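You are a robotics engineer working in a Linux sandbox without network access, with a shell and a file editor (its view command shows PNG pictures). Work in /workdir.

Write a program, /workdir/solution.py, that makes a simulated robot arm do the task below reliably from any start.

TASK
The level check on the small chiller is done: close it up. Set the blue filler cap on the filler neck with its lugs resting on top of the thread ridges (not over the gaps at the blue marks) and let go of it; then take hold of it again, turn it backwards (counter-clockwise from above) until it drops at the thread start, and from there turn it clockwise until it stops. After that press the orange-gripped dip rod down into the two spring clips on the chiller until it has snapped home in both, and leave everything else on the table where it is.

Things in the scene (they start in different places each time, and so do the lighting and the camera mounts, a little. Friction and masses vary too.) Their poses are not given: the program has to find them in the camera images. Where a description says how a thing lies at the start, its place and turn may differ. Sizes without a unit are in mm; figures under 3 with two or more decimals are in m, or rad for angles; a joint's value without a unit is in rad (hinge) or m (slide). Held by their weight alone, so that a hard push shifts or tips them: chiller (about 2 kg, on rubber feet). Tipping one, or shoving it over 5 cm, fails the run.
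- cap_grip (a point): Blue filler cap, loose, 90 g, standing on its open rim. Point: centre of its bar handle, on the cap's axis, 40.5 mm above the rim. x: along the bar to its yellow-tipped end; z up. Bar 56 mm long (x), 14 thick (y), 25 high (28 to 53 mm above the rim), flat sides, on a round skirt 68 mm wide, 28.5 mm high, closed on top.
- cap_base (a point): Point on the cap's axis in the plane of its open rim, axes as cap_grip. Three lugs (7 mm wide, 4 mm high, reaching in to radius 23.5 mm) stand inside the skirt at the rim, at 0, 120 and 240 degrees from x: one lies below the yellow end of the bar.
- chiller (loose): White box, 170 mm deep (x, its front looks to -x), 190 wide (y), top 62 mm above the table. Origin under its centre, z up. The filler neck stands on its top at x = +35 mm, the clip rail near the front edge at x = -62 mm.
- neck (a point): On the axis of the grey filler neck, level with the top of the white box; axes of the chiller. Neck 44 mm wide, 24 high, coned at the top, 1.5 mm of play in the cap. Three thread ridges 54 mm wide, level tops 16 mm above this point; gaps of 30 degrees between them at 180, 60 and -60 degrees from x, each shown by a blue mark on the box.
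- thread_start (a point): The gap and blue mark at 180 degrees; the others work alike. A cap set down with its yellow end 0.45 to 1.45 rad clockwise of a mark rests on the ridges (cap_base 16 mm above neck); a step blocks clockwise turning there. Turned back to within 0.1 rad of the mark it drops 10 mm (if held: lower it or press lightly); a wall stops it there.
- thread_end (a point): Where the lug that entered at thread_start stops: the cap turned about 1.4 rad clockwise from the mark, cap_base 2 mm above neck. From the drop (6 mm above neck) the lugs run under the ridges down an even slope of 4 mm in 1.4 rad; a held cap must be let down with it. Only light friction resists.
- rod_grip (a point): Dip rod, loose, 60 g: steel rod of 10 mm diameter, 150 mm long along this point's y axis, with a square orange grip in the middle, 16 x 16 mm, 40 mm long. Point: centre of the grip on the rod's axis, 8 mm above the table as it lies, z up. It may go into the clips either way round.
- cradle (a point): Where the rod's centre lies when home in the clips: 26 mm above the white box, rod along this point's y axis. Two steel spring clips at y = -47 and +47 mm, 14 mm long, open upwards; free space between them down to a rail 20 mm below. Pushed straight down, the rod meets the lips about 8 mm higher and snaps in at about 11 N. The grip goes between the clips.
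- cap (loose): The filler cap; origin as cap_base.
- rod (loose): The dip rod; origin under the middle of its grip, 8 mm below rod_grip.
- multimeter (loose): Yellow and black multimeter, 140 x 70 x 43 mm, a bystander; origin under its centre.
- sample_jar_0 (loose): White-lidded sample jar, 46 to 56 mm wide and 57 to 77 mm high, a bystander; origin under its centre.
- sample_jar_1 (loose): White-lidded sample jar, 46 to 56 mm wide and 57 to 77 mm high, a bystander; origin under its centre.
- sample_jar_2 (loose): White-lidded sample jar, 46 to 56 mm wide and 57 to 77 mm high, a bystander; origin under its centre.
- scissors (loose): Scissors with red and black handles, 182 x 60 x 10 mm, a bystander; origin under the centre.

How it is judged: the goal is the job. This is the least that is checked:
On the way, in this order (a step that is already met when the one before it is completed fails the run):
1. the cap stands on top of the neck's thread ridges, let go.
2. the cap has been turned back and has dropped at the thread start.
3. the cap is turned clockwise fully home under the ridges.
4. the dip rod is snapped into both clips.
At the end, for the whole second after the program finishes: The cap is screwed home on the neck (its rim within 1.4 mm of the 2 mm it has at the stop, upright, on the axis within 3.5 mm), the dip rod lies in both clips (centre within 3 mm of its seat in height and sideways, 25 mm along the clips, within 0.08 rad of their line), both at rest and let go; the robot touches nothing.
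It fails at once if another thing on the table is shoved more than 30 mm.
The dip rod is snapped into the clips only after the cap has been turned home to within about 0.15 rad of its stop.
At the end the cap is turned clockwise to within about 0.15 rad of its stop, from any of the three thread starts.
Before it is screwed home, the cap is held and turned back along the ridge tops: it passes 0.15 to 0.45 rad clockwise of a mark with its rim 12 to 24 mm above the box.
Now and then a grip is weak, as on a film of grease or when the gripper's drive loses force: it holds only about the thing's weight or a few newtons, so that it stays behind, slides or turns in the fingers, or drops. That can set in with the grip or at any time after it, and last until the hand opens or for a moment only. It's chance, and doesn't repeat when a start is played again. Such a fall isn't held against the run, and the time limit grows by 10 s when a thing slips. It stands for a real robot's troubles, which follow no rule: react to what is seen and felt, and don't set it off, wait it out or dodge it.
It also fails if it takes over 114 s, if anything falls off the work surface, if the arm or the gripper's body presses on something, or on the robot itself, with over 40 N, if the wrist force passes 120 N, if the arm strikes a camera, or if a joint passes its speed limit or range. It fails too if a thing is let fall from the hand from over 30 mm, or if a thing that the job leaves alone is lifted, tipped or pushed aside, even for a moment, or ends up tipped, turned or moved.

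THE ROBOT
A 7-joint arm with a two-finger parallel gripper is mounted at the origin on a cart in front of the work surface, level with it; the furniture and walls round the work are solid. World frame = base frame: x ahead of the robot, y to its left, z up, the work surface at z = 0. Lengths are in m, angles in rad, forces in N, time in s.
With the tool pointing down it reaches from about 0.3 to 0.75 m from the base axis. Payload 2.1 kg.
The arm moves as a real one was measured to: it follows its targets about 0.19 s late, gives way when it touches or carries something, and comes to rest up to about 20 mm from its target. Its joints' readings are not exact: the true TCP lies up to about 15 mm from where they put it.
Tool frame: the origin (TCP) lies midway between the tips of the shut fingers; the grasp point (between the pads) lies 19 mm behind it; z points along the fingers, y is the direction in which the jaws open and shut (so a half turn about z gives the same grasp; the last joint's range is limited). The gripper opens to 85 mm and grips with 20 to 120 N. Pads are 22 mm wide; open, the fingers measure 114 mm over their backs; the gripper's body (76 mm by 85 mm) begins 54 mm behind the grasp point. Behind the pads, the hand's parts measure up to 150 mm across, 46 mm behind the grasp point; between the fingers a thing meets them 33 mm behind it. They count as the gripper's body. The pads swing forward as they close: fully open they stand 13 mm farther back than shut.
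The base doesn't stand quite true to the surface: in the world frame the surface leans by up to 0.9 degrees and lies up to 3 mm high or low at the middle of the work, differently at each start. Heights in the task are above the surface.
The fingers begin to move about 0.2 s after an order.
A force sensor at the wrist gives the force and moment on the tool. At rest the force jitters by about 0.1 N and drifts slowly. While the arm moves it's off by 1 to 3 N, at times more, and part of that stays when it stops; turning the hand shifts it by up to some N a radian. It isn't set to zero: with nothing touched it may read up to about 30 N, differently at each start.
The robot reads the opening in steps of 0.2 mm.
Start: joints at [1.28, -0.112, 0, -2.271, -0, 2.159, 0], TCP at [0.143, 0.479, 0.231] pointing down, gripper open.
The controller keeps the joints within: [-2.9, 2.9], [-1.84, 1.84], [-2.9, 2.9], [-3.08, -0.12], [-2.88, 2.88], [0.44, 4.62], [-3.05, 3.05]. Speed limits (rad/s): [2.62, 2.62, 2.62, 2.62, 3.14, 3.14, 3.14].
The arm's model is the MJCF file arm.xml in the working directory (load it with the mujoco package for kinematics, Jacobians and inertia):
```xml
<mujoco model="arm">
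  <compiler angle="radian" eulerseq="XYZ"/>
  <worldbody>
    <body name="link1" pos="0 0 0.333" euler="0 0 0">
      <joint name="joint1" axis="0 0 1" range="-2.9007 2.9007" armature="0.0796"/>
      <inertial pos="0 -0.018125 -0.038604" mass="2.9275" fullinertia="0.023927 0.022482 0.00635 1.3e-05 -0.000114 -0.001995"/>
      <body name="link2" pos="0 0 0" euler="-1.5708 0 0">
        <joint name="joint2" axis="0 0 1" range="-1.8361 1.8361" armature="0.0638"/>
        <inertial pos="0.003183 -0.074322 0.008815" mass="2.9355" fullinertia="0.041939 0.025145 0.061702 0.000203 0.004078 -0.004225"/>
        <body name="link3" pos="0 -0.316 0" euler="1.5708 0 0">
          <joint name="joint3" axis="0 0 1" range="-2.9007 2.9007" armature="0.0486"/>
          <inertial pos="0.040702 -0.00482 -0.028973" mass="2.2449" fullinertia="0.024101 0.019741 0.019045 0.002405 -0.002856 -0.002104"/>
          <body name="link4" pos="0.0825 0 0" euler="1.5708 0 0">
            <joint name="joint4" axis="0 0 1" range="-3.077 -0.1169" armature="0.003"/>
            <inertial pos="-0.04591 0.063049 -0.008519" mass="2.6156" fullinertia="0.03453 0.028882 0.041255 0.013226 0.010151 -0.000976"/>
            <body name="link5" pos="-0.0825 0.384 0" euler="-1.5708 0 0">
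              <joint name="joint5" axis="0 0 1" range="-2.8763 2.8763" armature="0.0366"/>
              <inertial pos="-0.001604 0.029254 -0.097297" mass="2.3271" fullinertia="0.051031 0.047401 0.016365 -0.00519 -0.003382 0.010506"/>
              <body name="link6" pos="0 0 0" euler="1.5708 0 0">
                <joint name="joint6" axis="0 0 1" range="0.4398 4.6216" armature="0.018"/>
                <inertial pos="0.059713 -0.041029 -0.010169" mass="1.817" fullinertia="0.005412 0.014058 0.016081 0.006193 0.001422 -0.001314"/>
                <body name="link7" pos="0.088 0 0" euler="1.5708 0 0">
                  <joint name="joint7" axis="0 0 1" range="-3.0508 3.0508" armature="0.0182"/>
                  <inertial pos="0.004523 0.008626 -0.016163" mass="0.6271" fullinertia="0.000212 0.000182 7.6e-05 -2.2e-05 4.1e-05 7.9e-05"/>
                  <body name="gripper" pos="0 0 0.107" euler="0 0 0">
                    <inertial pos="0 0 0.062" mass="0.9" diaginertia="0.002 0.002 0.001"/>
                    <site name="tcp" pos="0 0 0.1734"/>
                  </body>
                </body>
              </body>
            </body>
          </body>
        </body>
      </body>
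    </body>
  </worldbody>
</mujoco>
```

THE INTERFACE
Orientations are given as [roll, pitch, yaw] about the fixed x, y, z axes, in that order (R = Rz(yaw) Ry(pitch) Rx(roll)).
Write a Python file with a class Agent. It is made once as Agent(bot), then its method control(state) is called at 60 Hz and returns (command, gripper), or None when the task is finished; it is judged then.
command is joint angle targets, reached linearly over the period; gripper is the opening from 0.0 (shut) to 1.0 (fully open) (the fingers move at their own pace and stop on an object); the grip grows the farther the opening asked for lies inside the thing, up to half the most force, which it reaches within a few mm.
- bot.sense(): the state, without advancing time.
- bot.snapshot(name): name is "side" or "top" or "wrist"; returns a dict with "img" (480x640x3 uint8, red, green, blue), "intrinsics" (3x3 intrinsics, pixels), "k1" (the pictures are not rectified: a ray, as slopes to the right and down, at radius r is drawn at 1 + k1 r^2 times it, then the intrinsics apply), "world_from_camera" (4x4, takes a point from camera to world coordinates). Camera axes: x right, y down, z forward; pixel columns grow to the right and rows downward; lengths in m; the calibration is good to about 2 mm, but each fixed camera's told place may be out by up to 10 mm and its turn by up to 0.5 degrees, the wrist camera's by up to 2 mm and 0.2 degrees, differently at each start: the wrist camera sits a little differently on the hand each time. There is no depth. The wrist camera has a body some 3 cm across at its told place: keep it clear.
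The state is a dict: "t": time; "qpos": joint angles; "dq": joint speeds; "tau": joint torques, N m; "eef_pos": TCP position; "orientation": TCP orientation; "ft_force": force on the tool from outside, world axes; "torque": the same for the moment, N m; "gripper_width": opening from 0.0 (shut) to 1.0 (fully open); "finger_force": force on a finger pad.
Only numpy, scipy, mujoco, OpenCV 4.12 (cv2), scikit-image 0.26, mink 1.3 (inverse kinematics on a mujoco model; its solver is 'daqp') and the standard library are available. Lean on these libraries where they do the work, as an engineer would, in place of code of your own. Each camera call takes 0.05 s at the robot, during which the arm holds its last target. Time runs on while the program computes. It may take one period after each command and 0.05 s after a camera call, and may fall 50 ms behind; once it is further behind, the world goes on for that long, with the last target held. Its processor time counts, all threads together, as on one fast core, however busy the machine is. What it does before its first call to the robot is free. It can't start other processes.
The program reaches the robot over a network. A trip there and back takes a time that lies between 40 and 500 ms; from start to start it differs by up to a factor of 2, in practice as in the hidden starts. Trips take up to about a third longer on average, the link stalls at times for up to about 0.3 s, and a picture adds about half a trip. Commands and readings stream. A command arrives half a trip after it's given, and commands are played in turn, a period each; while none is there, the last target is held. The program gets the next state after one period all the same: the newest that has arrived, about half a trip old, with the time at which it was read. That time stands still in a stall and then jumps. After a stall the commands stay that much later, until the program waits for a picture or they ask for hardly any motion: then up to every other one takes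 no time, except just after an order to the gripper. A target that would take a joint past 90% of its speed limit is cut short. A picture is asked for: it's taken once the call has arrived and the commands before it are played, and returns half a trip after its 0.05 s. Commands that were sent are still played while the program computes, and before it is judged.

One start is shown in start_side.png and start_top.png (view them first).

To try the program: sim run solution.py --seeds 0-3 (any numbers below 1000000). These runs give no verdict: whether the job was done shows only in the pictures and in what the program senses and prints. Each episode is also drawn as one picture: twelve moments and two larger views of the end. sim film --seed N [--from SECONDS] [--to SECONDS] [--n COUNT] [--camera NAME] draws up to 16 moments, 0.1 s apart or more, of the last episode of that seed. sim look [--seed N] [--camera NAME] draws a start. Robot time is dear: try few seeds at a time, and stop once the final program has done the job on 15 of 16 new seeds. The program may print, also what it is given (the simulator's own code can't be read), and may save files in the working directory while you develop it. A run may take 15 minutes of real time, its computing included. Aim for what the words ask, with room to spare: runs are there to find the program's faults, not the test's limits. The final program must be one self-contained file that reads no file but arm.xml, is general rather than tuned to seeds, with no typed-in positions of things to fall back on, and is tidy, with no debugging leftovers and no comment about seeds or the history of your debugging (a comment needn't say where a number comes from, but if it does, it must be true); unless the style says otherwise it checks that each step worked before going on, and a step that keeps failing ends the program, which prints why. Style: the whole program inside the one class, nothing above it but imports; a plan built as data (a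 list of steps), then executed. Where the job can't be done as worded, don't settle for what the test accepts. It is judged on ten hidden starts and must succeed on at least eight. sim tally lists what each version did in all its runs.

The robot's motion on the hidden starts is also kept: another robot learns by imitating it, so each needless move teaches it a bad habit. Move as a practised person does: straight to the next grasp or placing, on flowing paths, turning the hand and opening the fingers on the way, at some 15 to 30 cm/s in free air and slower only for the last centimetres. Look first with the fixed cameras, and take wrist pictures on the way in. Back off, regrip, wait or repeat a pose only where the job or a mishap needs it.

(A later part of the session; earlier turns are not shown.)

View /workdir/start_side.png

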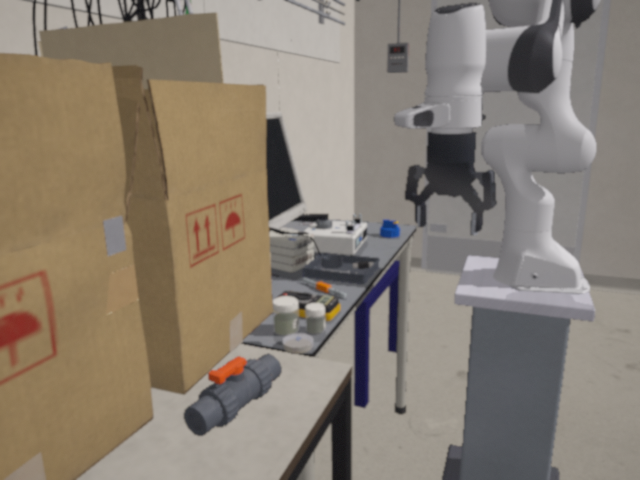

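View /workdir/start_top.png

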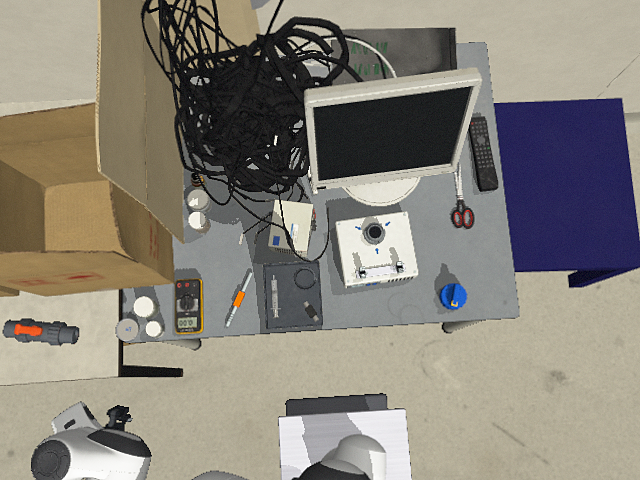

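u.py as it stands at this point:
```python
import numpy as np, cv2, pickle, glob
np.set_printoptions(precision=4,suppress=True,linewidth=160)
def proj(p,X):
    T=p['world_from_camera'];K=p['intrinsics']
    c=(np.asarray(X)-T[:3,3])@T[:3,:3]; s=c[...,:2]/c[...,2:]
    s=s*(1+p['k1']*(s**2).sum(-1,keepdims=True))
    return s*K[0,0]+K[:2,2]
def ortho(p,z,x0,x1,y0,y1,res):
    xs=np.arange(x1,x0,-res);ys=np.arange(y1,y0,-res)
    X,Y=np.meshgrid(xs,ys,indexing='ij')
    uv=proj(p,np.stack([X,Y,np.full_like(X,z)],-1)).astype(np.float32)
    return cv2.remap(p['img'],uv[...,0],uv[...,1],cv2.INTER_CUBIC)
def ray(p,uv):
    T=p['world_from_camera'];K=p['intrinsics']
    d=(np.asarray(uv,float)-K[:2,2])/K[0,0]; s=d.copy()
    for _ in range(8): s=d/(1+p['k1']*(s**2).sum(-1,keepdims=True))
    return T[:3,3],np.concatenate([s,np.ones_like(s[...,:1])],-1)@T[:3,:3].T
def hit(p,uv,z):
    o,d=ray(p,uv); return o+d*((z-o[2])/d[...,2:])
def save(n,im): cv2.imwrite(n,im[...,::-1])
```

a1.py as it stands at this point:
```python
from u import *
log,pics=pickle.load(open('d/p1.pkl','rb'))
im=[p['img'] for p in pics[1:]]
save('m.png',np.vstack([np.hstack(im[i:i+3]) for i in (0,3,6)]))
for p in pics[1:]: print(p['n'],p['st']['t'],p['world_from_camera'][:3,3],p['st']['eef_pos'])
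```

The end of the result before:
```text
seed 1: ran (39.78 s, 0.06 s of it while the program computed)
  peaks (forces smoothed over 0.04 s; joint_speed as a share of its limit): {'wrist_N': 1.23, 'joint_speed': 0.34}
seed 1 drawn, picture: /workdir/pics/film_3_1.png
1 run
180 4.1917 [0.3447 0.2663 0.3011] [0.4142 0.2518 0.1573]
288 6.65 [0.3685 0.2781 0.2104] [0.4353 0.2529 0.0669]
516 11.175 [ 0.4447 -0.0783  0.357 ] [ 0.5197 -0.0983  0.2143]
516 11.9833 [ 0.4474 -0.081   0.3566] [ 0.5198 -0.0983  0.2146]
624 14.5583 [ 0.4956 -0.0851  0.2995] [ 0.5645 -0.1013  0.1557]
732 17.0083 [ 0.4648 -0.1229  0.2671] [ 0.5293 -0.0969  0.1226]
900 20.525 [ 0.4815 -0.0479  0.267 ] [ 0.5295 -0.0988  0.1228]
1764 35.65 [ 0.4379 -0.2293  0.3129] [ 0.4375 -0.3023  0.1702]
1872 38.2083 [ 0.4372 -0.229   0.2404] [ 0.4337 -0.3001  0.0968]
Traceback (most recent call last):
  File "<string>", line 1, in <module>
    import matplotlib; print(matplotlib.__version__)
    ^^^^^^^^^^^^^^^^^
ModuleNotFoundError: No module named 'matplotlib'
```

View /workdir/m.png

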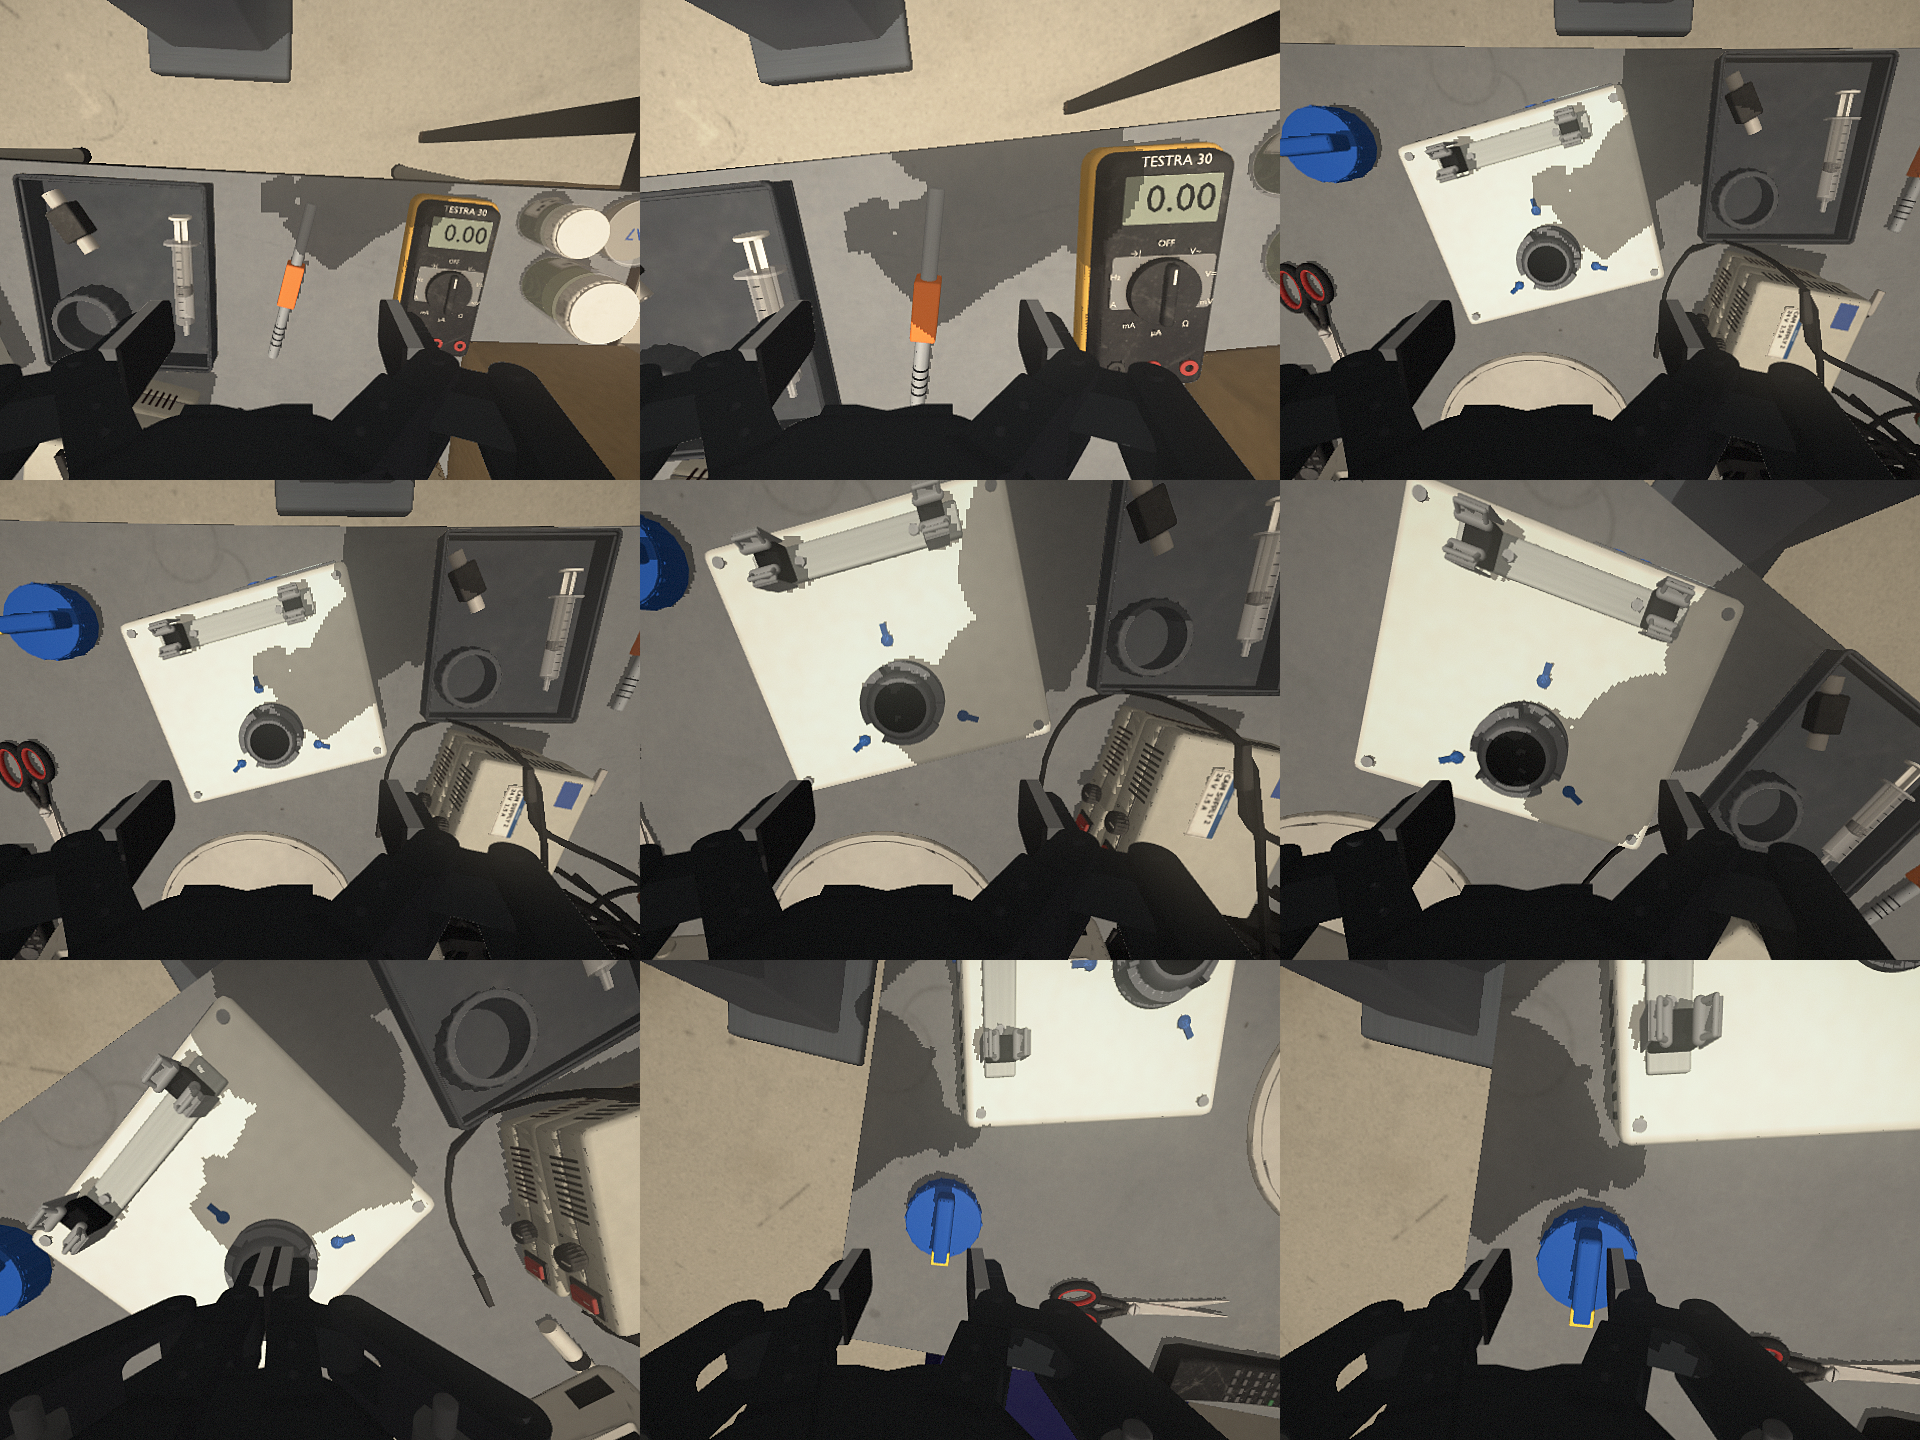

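```bash
cd /workdir; cat >> u.py <<'E'
def plot(name,panels,W=1800,H=190):
    cols=[(220,0,0),(0,150,0),(0,0,230),(0,0,0),(200,120,0),(160,0,200),(0,170,170)]
    out=[]
    t0=min(np.min(p[1]) for p in panels);t1=max(np.max(p[1]) for p in panels)
    for title,t,Y in panels:
        Y=np.asarray(Y,float).reshape(len(t),-1);im=np.full((H,W,3),255,np.uint8)
        lo,hi=np.nanmin(Y),np.nanmax(Y);hi+=1e-9
        fx=lambda t:60+(t-t0)/(t1-t0)*(W-70); fy=lambda y:H-15-(y-lo)/(hi-lo)*(H-25)
        st=10**np.floor(np.log10((hi-lo)/2)); st*= 1 if (hi-lo)/st<7 else 2 if (hi-lo)/st<14 else 5
        for y in np.arange(np.ceil(lo/st)*st,hi,st):
            cv2.line(im,(60,int(fy(y))),(W,int(fy(y))),(220,220,220));cv2.putText(im,'%.4g'%round(y,6),(2,int(fy(y))+4),0,.4,(0,0,0))
        for x in np.arange(np.ceil(t0),t1,1):
            cv2.line(im,(int(fx(x)),0),(int(fx(x)),H),(225,225,225));cv2.putText(im,'%d'%x,(int(fx(x)),H-2),0,.35,(0,0,0))
        for k in range(Y.shape[1]): cv2.polylines(im,[np.c_[fx(np.asarray(t)),fy(Y[:,k])].astype(np.int32)],False,cols[k%7],1,cv2.LINE_AA)
        cv2.putText(im,title,(70,14),0,.5,(0,0,0));im[-1]=0;out.append(im)
    save(name,np.vstack(out))
E
cat > a1.py <<'E'
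from u import *
import mujoco
log,pics=pickle.load(open('d/p1.pkl','rb'))
G=lambda k:np.array([l[0][k] for l in log])
t=G('t');q=G('qpos');qc=np.array([l[1] for l in log]);x=np.array([l[3] for l in log])
m=mujoco.MjModel.from_xml_path('arm.xml');d=mujoco.MjData(m)
g=[]
for a in q: d.qpos[:]=a;mujoco.mj_forward(m,d);g.append(d.qfrc_bias.copy())
g=np.array(g);n=np.arange(len(t))/60
k=30
e=np.r_[np.zeros((k,7)),qc[:-k]-q[k:]];e[:k]=0
plot('m.png',[('t-n',n,t-n),('qc-q 1,2,3,4',n,np.clip(e[:,:4],-.03,.03)),('qc-q 5,6,7',n,np.clip(e[:,4:],-.08,.08)),('tau-g 1234',n,(G('tau')-g)[:,:4]),('tau-g 567',n,(G('tau')-g)[:,4:]),('xerr',n[k:],np.clip(G('eef_pos')[k:]-x[:-k,:3],-.015,.015)),('F',n,G('ft_force')-G('ft_force')[0]),('M',n,G('torque')-G('torque')[0]),('dq',n,G('dq'))])
E
python a1.py
```

View /workdir/m.png

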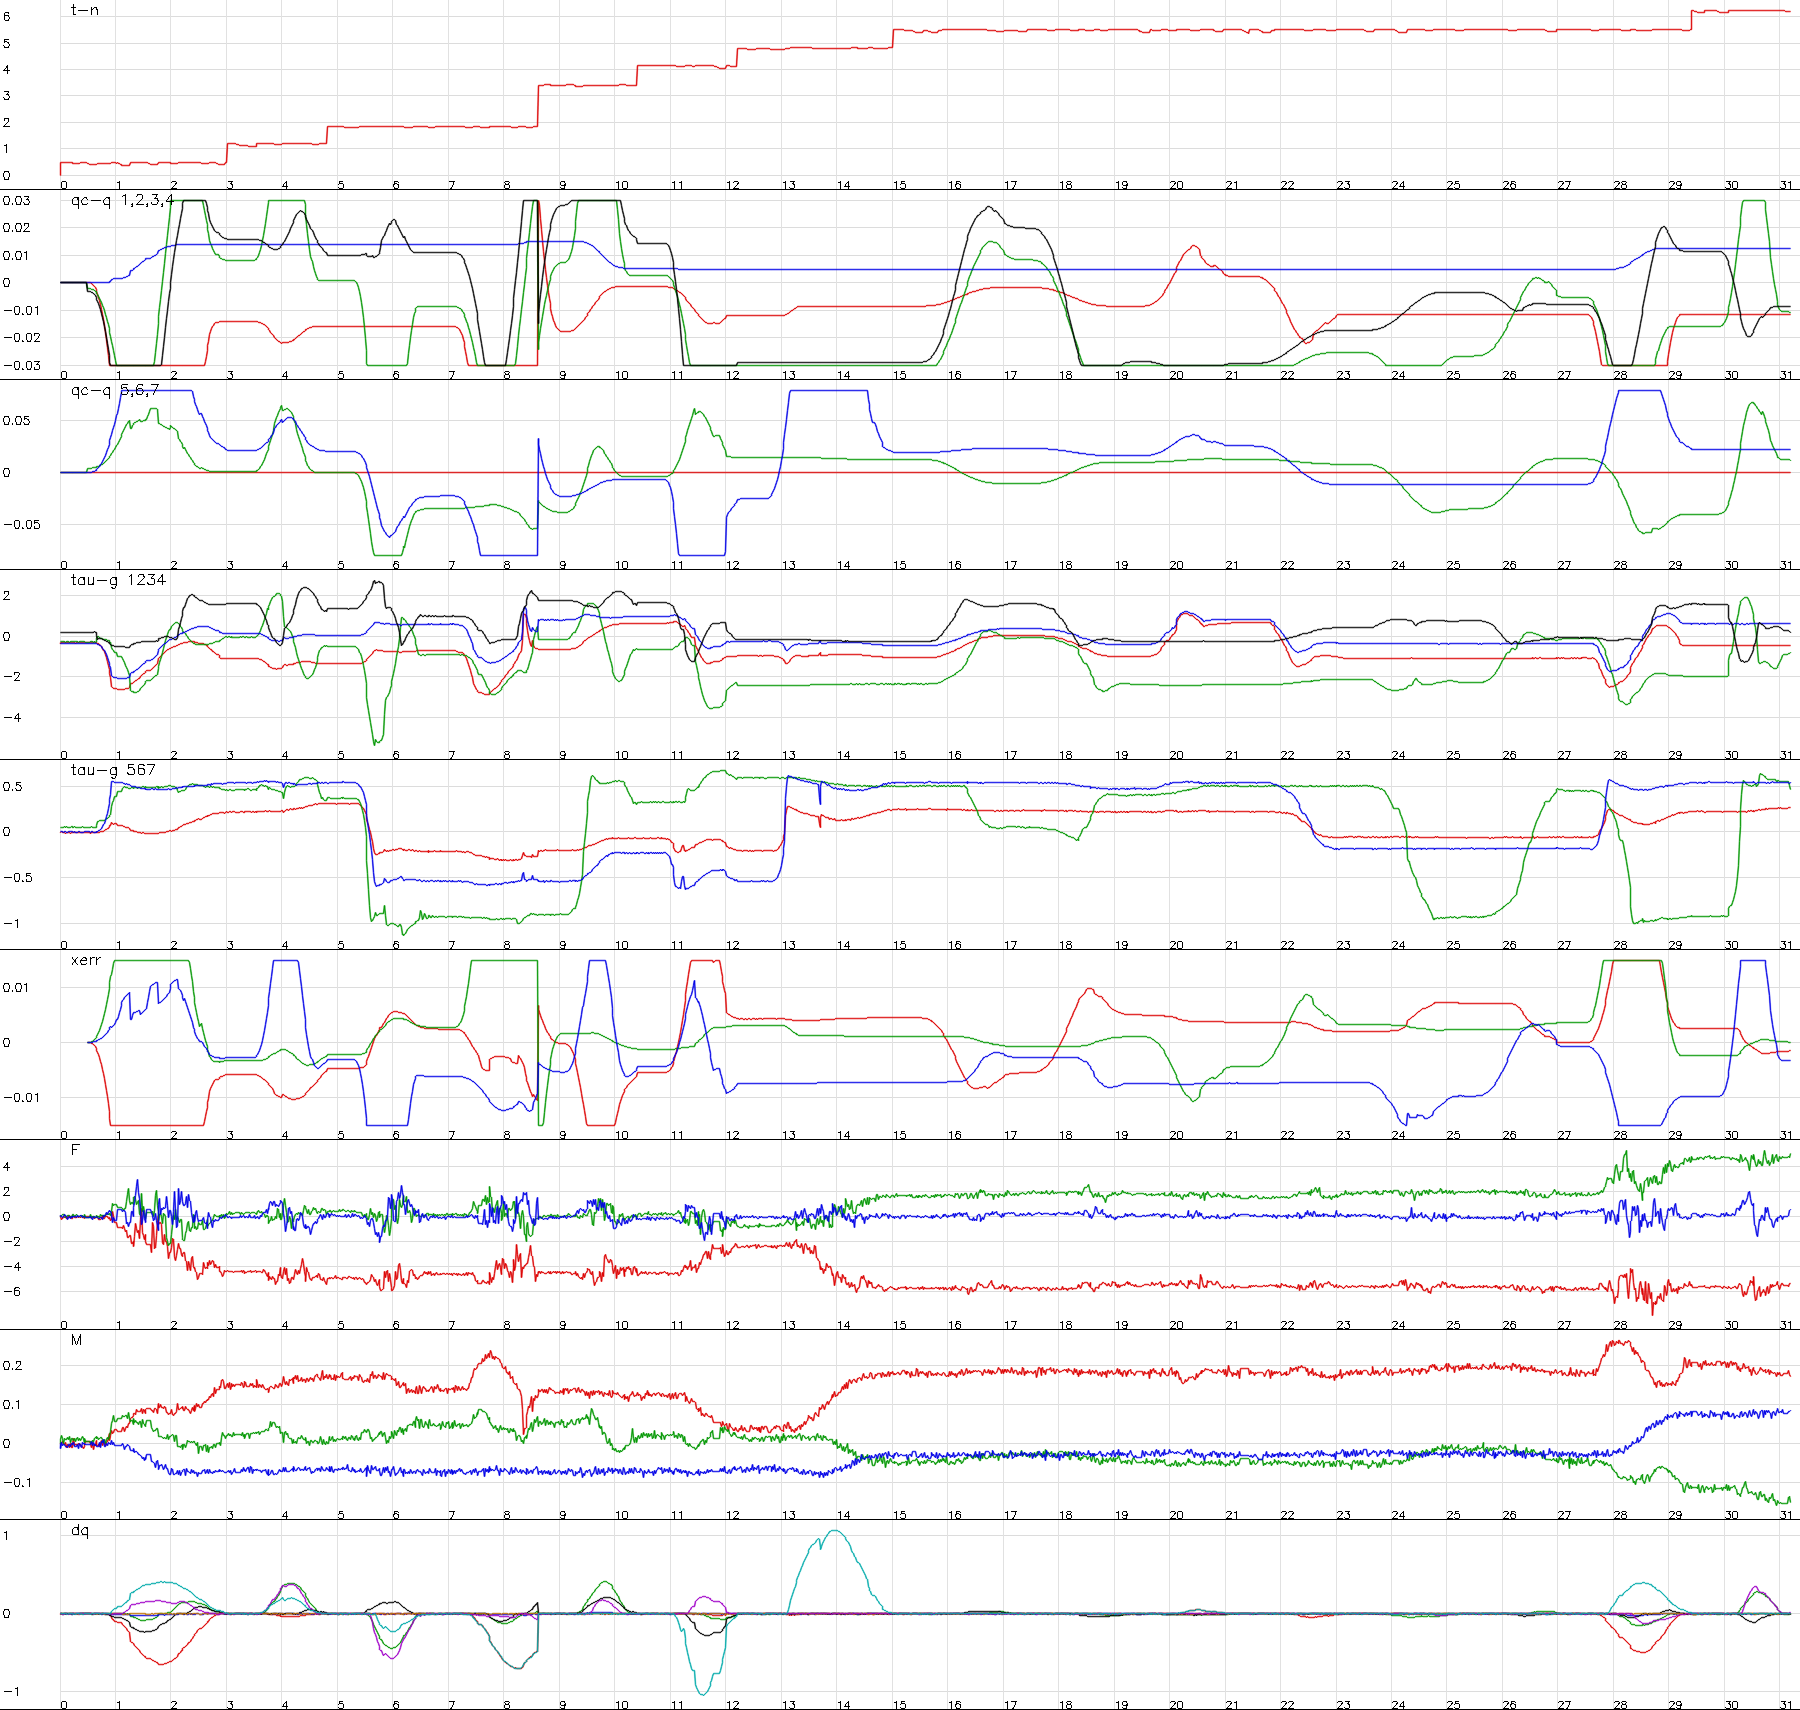

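```bash
cd /workdir; cat > a2.py <<'E'
from u import *
import mujoco
from scipy.optimize import least_squares
log,pics=pickle.load(open('d/p1.pkl','rb'))
G=lambda k:np.array([l[0][k] for l in log])
t=G('t');q=G('qpos');dq=G('dq');tau=G('tau');qc=np.array([l[1] for l in log])
m=mujoco.MjModel.from_xml_path('arm.xml');d=mujoco.MjData(m)
g=[];Js=[]
for a in q:
    d.qpos[:]=a;mujoco.mj_forward(m,d);g.append(d.qfrc_bias.copy())
    jp=np.zeros((3,7));jr=jp.copy();mujoco.mj_jacSite(m,d,jp,jr,0);Js.append((jp,jr,d.site_xmat[0].reshape(3,3)[:,2].copy()))
g=np.array(g)
I=[i for i in range(45,len(t)) if np.abs(qc[i-40:i]-qc[i-1]).max()<1e-4 and np.abs(dq[i]).max()<.012]+[p['n'] for p in pics[1:-1]]
print(len(I))
def K(i,p):
    jp,jr,z=Js[i]; jp=jp+np.cross(jr.T,-p[9]*z).T
    return np.diag(p[:7])+p[7]*jp.T@jp+p[8]*jr.T@jr
def r(p): return np.array([K(i,p)@(qc[i-1]-q[i])+p[10:17]+p[17]*Js[i][0][2]-(tau[i]-g[i]) for i in I]).ravel()
s=least_squares(r,np.r_[40,30,50,25,35,25,10,500,15,.1,np.zeros(8)],loss='soft_l1',f_scale=.05)
print(s.x, s.fun.reshape(-1,7).std(0))
E
python a2.py
```

```text
43
[ -14.7913   46.0044   92.118    30.0365 -213.1154   25.7378   15.7331   58.4552    5.6539    0.0322   -0.9797    2.2154   -0.6426   -1.5356    0.113
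   -0.2983    0.0498    5.1111] [0.597  0.5125 0.5088 0.7806 0.136  0.0849 0.4843]
```

```bash
cd /workdir; cat > a2.py <<'E'
from u import *
import mujoco
from scipy.optimize import least_squares
log,pics=pickle.load(open('d/p1.pkl','rb'))
for p in pics[1:]:
    if p['n']<len(log): log[p['n']]=(p['st'],)+log[p['n']][1:]
G=lambda k:np.array([l[0][k] for l in log])
t=G('t');q=G('qpos');dq=G('dq');tau=G('tau');qc=np.array([l[1] for l in log])
m=mujoco.MjModel.from_xml_path('arm.xml');d=mujoco.MjData(m)
g=[];Js=[]
for a in q:
    d.qpos[:]=a;mujoco.mj_forward(m,d);g.append(d.qfrc_bias.copy())
    jp=np.zeros((3,7));jr=jp.copy();mujoco.mj_jacSite(m,d,jp,jr,0);Js.append((jp,jr,d.site_xmat[0].reshape(3,3)[:,2].copy()))
g=np.array(g)
I=[p['n'] for p in pics[1:-1] if p['n']!=516]
for i in I: print(i,qc[i-1]-q[i],tau[i]-g[i],np.abs(dq[i]).max())
sel=np.arange(960,1620,3)
def K(i,p):
    jp,jr,z=Js[i]; jp=jp+np.cross(jr.T,-p[9]*z).T
    return np.diag(p[:7])+p[7]*jp.T@jp+p[8]*jr.T@jr, np.diag(p[18:25])+p[25]*jp.T@jp+p[26]*jr.T@jr
def r(p):
    o=[]
    for i in I:
        o.append(3*(K(i,p)[0]@(qc[i-1]-q[i])+p[10:17]+p[17]*Js[i][0][2]-(tau[i]-g[i])))
    for i in sel:
        a,b=K(i,p);k=i-p[27];f=k%1;k=int(k)
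        o.append(a@(qc[k]*(1-f)+f*qc[k+1]-q[i])-b@dq[i]+p[10:17]+p[17]*Js[i][0][2]-(tau[i]-g[i]))
    return np.r_[np.ravel(o),(p-p0)/sc*.1]
p0=np.r_[40,30,50,25,35,25,10,500,15,.1,np.zeros(8),4,6,5,5,3,2,1,37,2,28]
sc=np.r_[np.full(7,10),300,10,.1,np.ones(8),np.ones(7),20,1,10]
s=least_squares(r,p0,x_scale=sc,loss='soft_l1',f_scale=.05)
print(s.x, s.fun[:-28].reshape(-1,7).std(0));print(s.fun[:7*len(I)].reshape(-1,7)/3)
E
python a2.py
```

```text
180 [-0.0142  0.0082  0.0139  0.0157 -0.      0.0012  0.0213] [-1.1001 -0.0349  0.1536  1.6158  0.228   0.4571  0.536 ] 0.0031656953936507856
288 [-0.016   0.0007  0.0139  0.0096 -0.     -0.0003  0.0202] [-1.3578 -0.5167  0.03    1.3619  0.3107  0.3694  0.5342] 0.0025660279882956123
624 [-0.0016  0.0026  0.0052  0.0143 -0.     -0.0037 -0.0069] [ 0.6458 -0.6592  0.9908  1.656  -0.0696  0.3176 -0.234 ] 0.0023625804802673523
732 [-0.0121 -0.0335  0.0047 -0.029  -0.      0.0148 -0.0257] [-0.9694 -2.4146 -0.2306 -0.1673 -0.207   0.5916 -0.5397] 0.0035018145443168475
900 [-0.0086 -0.0335  0.0047 -0.029  -0.      0.0128  0.0192] [-1.0429 -2.3545 -0.4534 -0.2442  0.2426  0.5055  0.5437] 0.003094443062053844
1764 [-0.0116 -0.0161  0.0123  0.0113 -0.     -0.0402  0.022 ] [-0.4667 -2.001   0.6147  1.5953  0.2264 -0.9274  0.5355] 0.0032373900405721404
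[ 42.9791  30.8877  20.5643  25.4872  34.9994  25.1602  10.5306 383.2543  14.415    0.1672   0.1179   0.1827   0.2455   0.1495   0.0036   0.0201   0.0002
  -0.3115   6.0769   6.2458   0.4528   4.9374   2.6826   1.7577   1.0951  36.5195   1.5407  35.6488] [0.1064 0.0936 0.0867 0.1046 0.0101 0.0166 0.0084]
[[ 0.2615 -0.0209  0.0318  0.0126 -0.0135  0.0091  0.0017]
 [ 0.2875  0.018   0.0066  0.0276 -0.0109  0.0025  0.0022]
 [ 0.0016  0.0191 -0.0482  0.0032  0.0084  0.0101  0.011 ]
 [ 0.0043 -0.0029  0.0065  0.0263  0.0083  0.0025  0.0059]
 [ 0.0167 -0.0009  0.0255  0.0247  0.0004 -0.0031 -0.0068]
 [-0.1456  0.0501 -0.3461  0.0071 -0.0028  0.0089  0.0037]]
```

```bash
cd /workdir; cat >> a2.py <<'E'
p=p0.copy();p[7]=400;p[9]=.1734;p[27]=35.6
print(r(p)[:7*len(I)].reshape(-1,7)/3)
# effective command recovered from torque
qe=np.array([q[i]+np.linalg.solve(K(i,p)[0],tau[i]-g[i]+K(i,p)[1]@dq[i]) for i in range(len(t))])
n=np.arange(len(t))/60
lag=[]
for i in range(len(t)):
    a=max(0,i-70);dd=np.linalg.norm(qc[a:i+1]-qe[i],axis=1);lag.append((i-a-dd.argmin(),dd.min()))
lag=np.array(lag)
plot('m.png',[('lag',n,lag[:,0]),('res',n,np.clip(lag[:,1],0,.02))]+[('j%d tau-g, 10*dq'%(j+1),n,np.c_[(tau-g)[:,j],np.clip(dq[:,j]*30,-1,1)]) for j in range(7)])
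E
python a2.py | tail -6
```

View /workdir/m.png

```text
[[ 0.1725 -0.3766  0.1812  0.0174 -0.0082  0.0192  0.0029]
 [ 0.1928 -0.3484  0.1454  0.0169 -0.0011  0.0143  0.0045]
 [-0.0873 -0.3819 -0.1175  0.0209 -0.0017  0.024   0.0084]
 [-0.1048 -0.4143 -0.1267  0.0425  0.0032  0.0269  0.0086]
 [-0.1099 -0.4104 -0.1155  0.0397  0.0101  0.0211 -0.0036]
 [-0.2392 -0.3656 -0.2385  0.0564  0.0018  0.0347  0.0043]]
```

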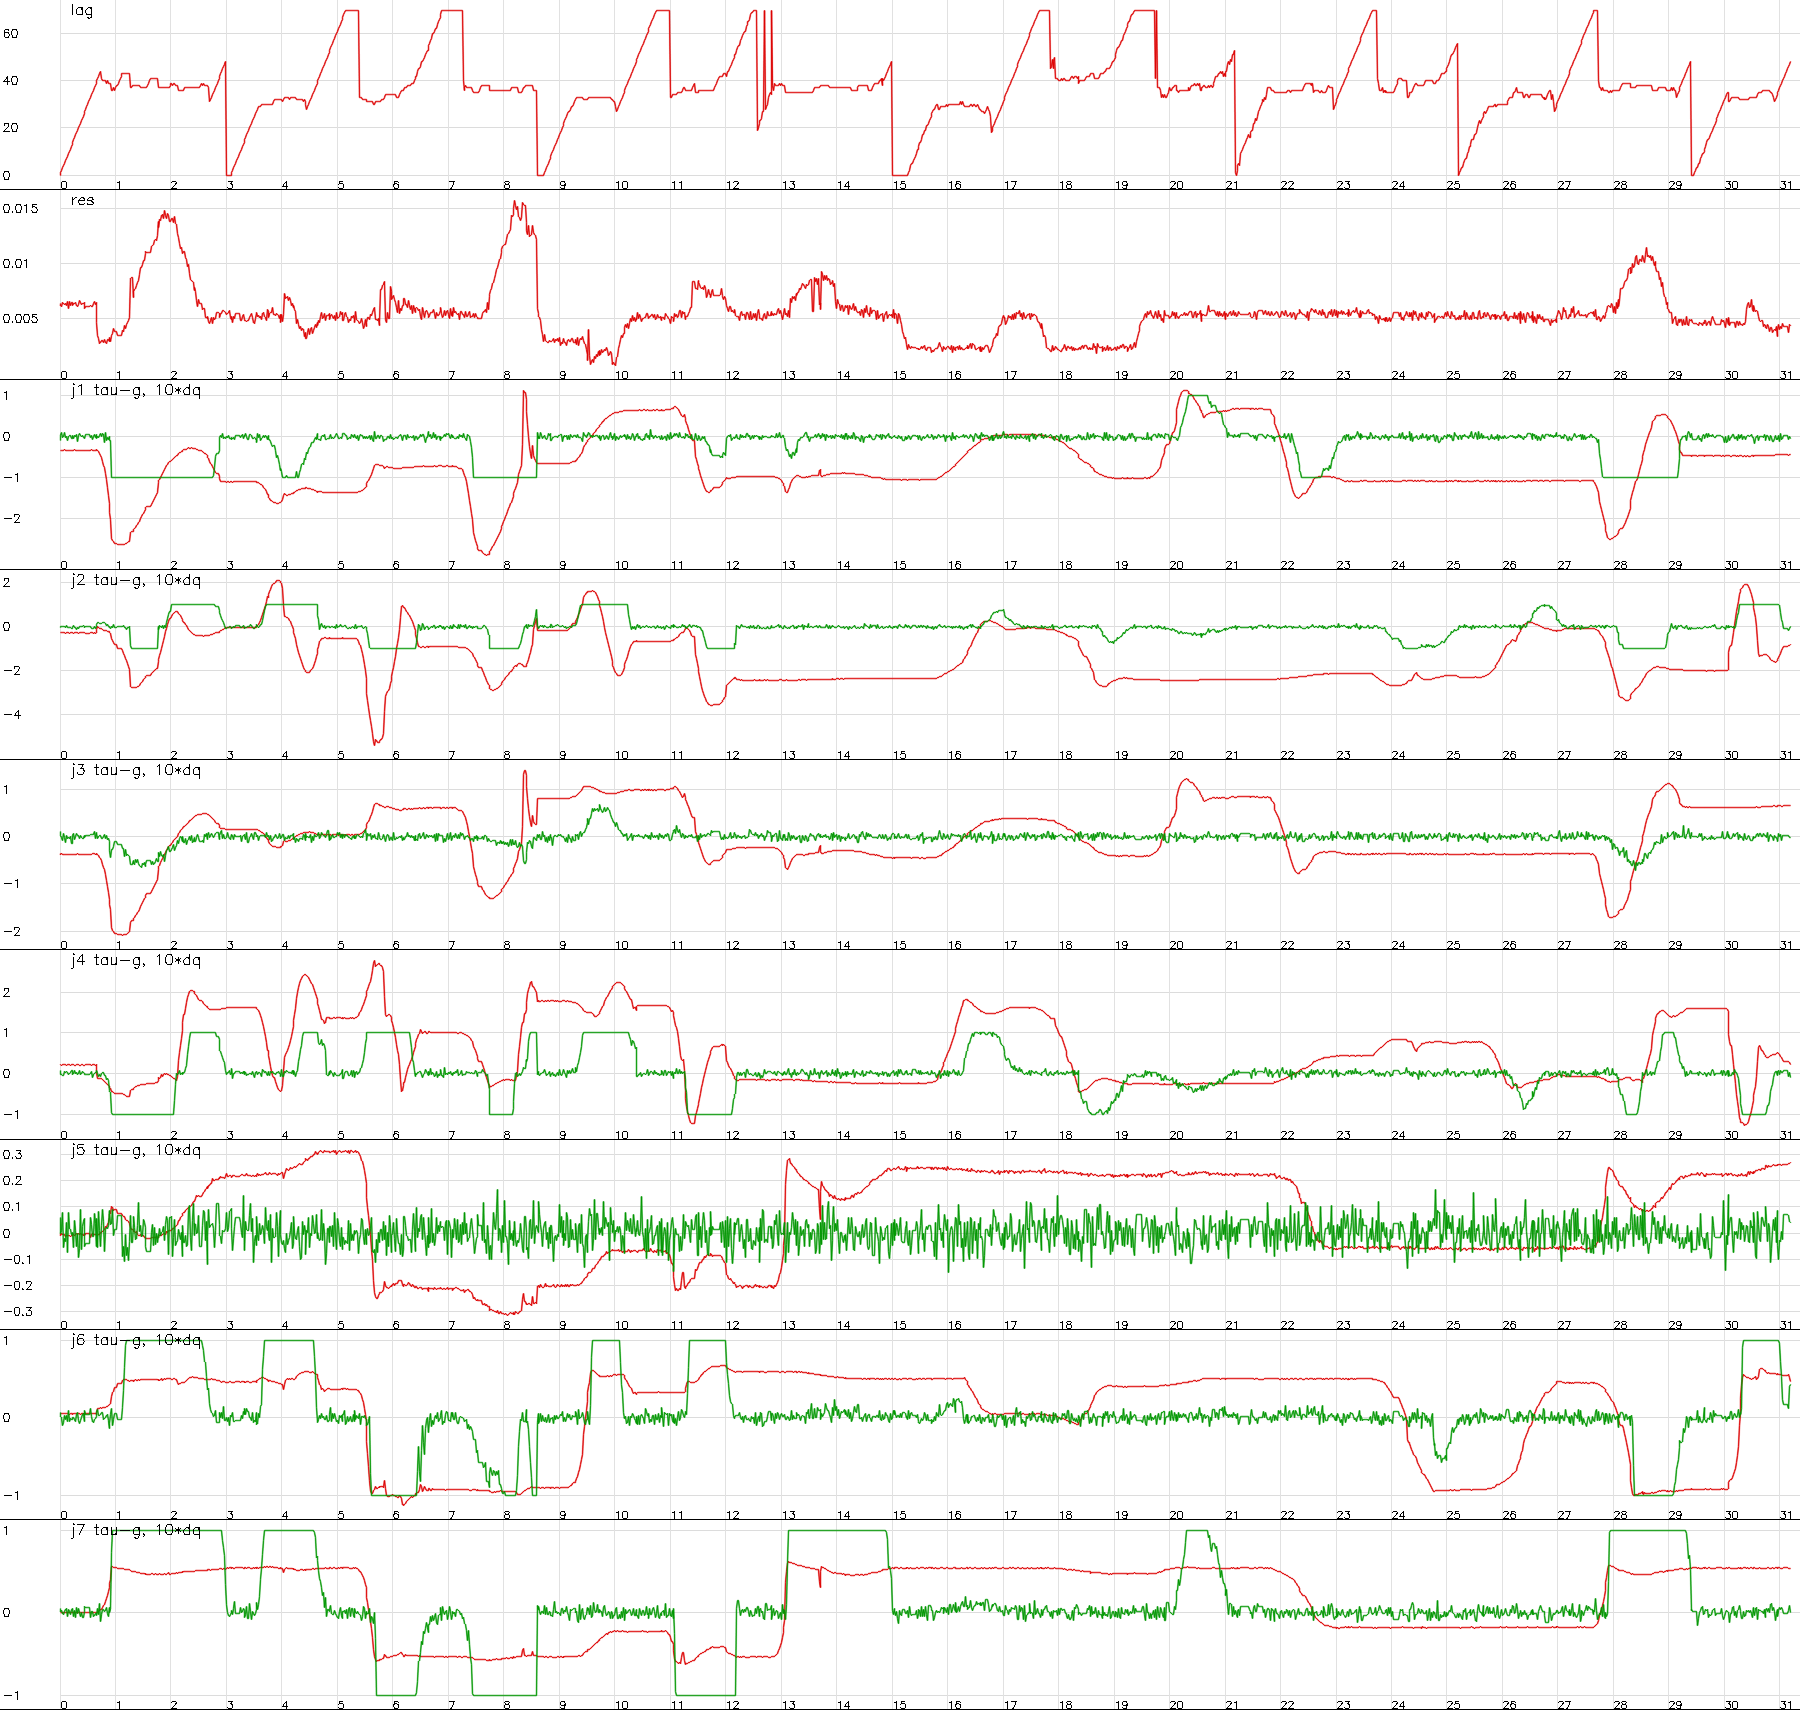

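```bash
cd /workdir; python -c "
from u import *
log,pics=pickle.load(open('d/p1.pkl','rb'))
def z(i,x,y,w,h,s): return cv2.resize(pics[i]['img'][y:y+h,x:x+w],None,fx=s,fy=s,interpolation=cv2.INTER_CUBIC)
a=np.hstack([z(6,150,170,180,180,5),z(5,175,130,180,180,5)])
b=np.hstack([z(9,235,230,150,150,4),z(6,140,0,120,120,5),z(9,345,10,120,120,5)])
save('m.png',np.vstack([a,b]))
"
```

View /workdir/m.png

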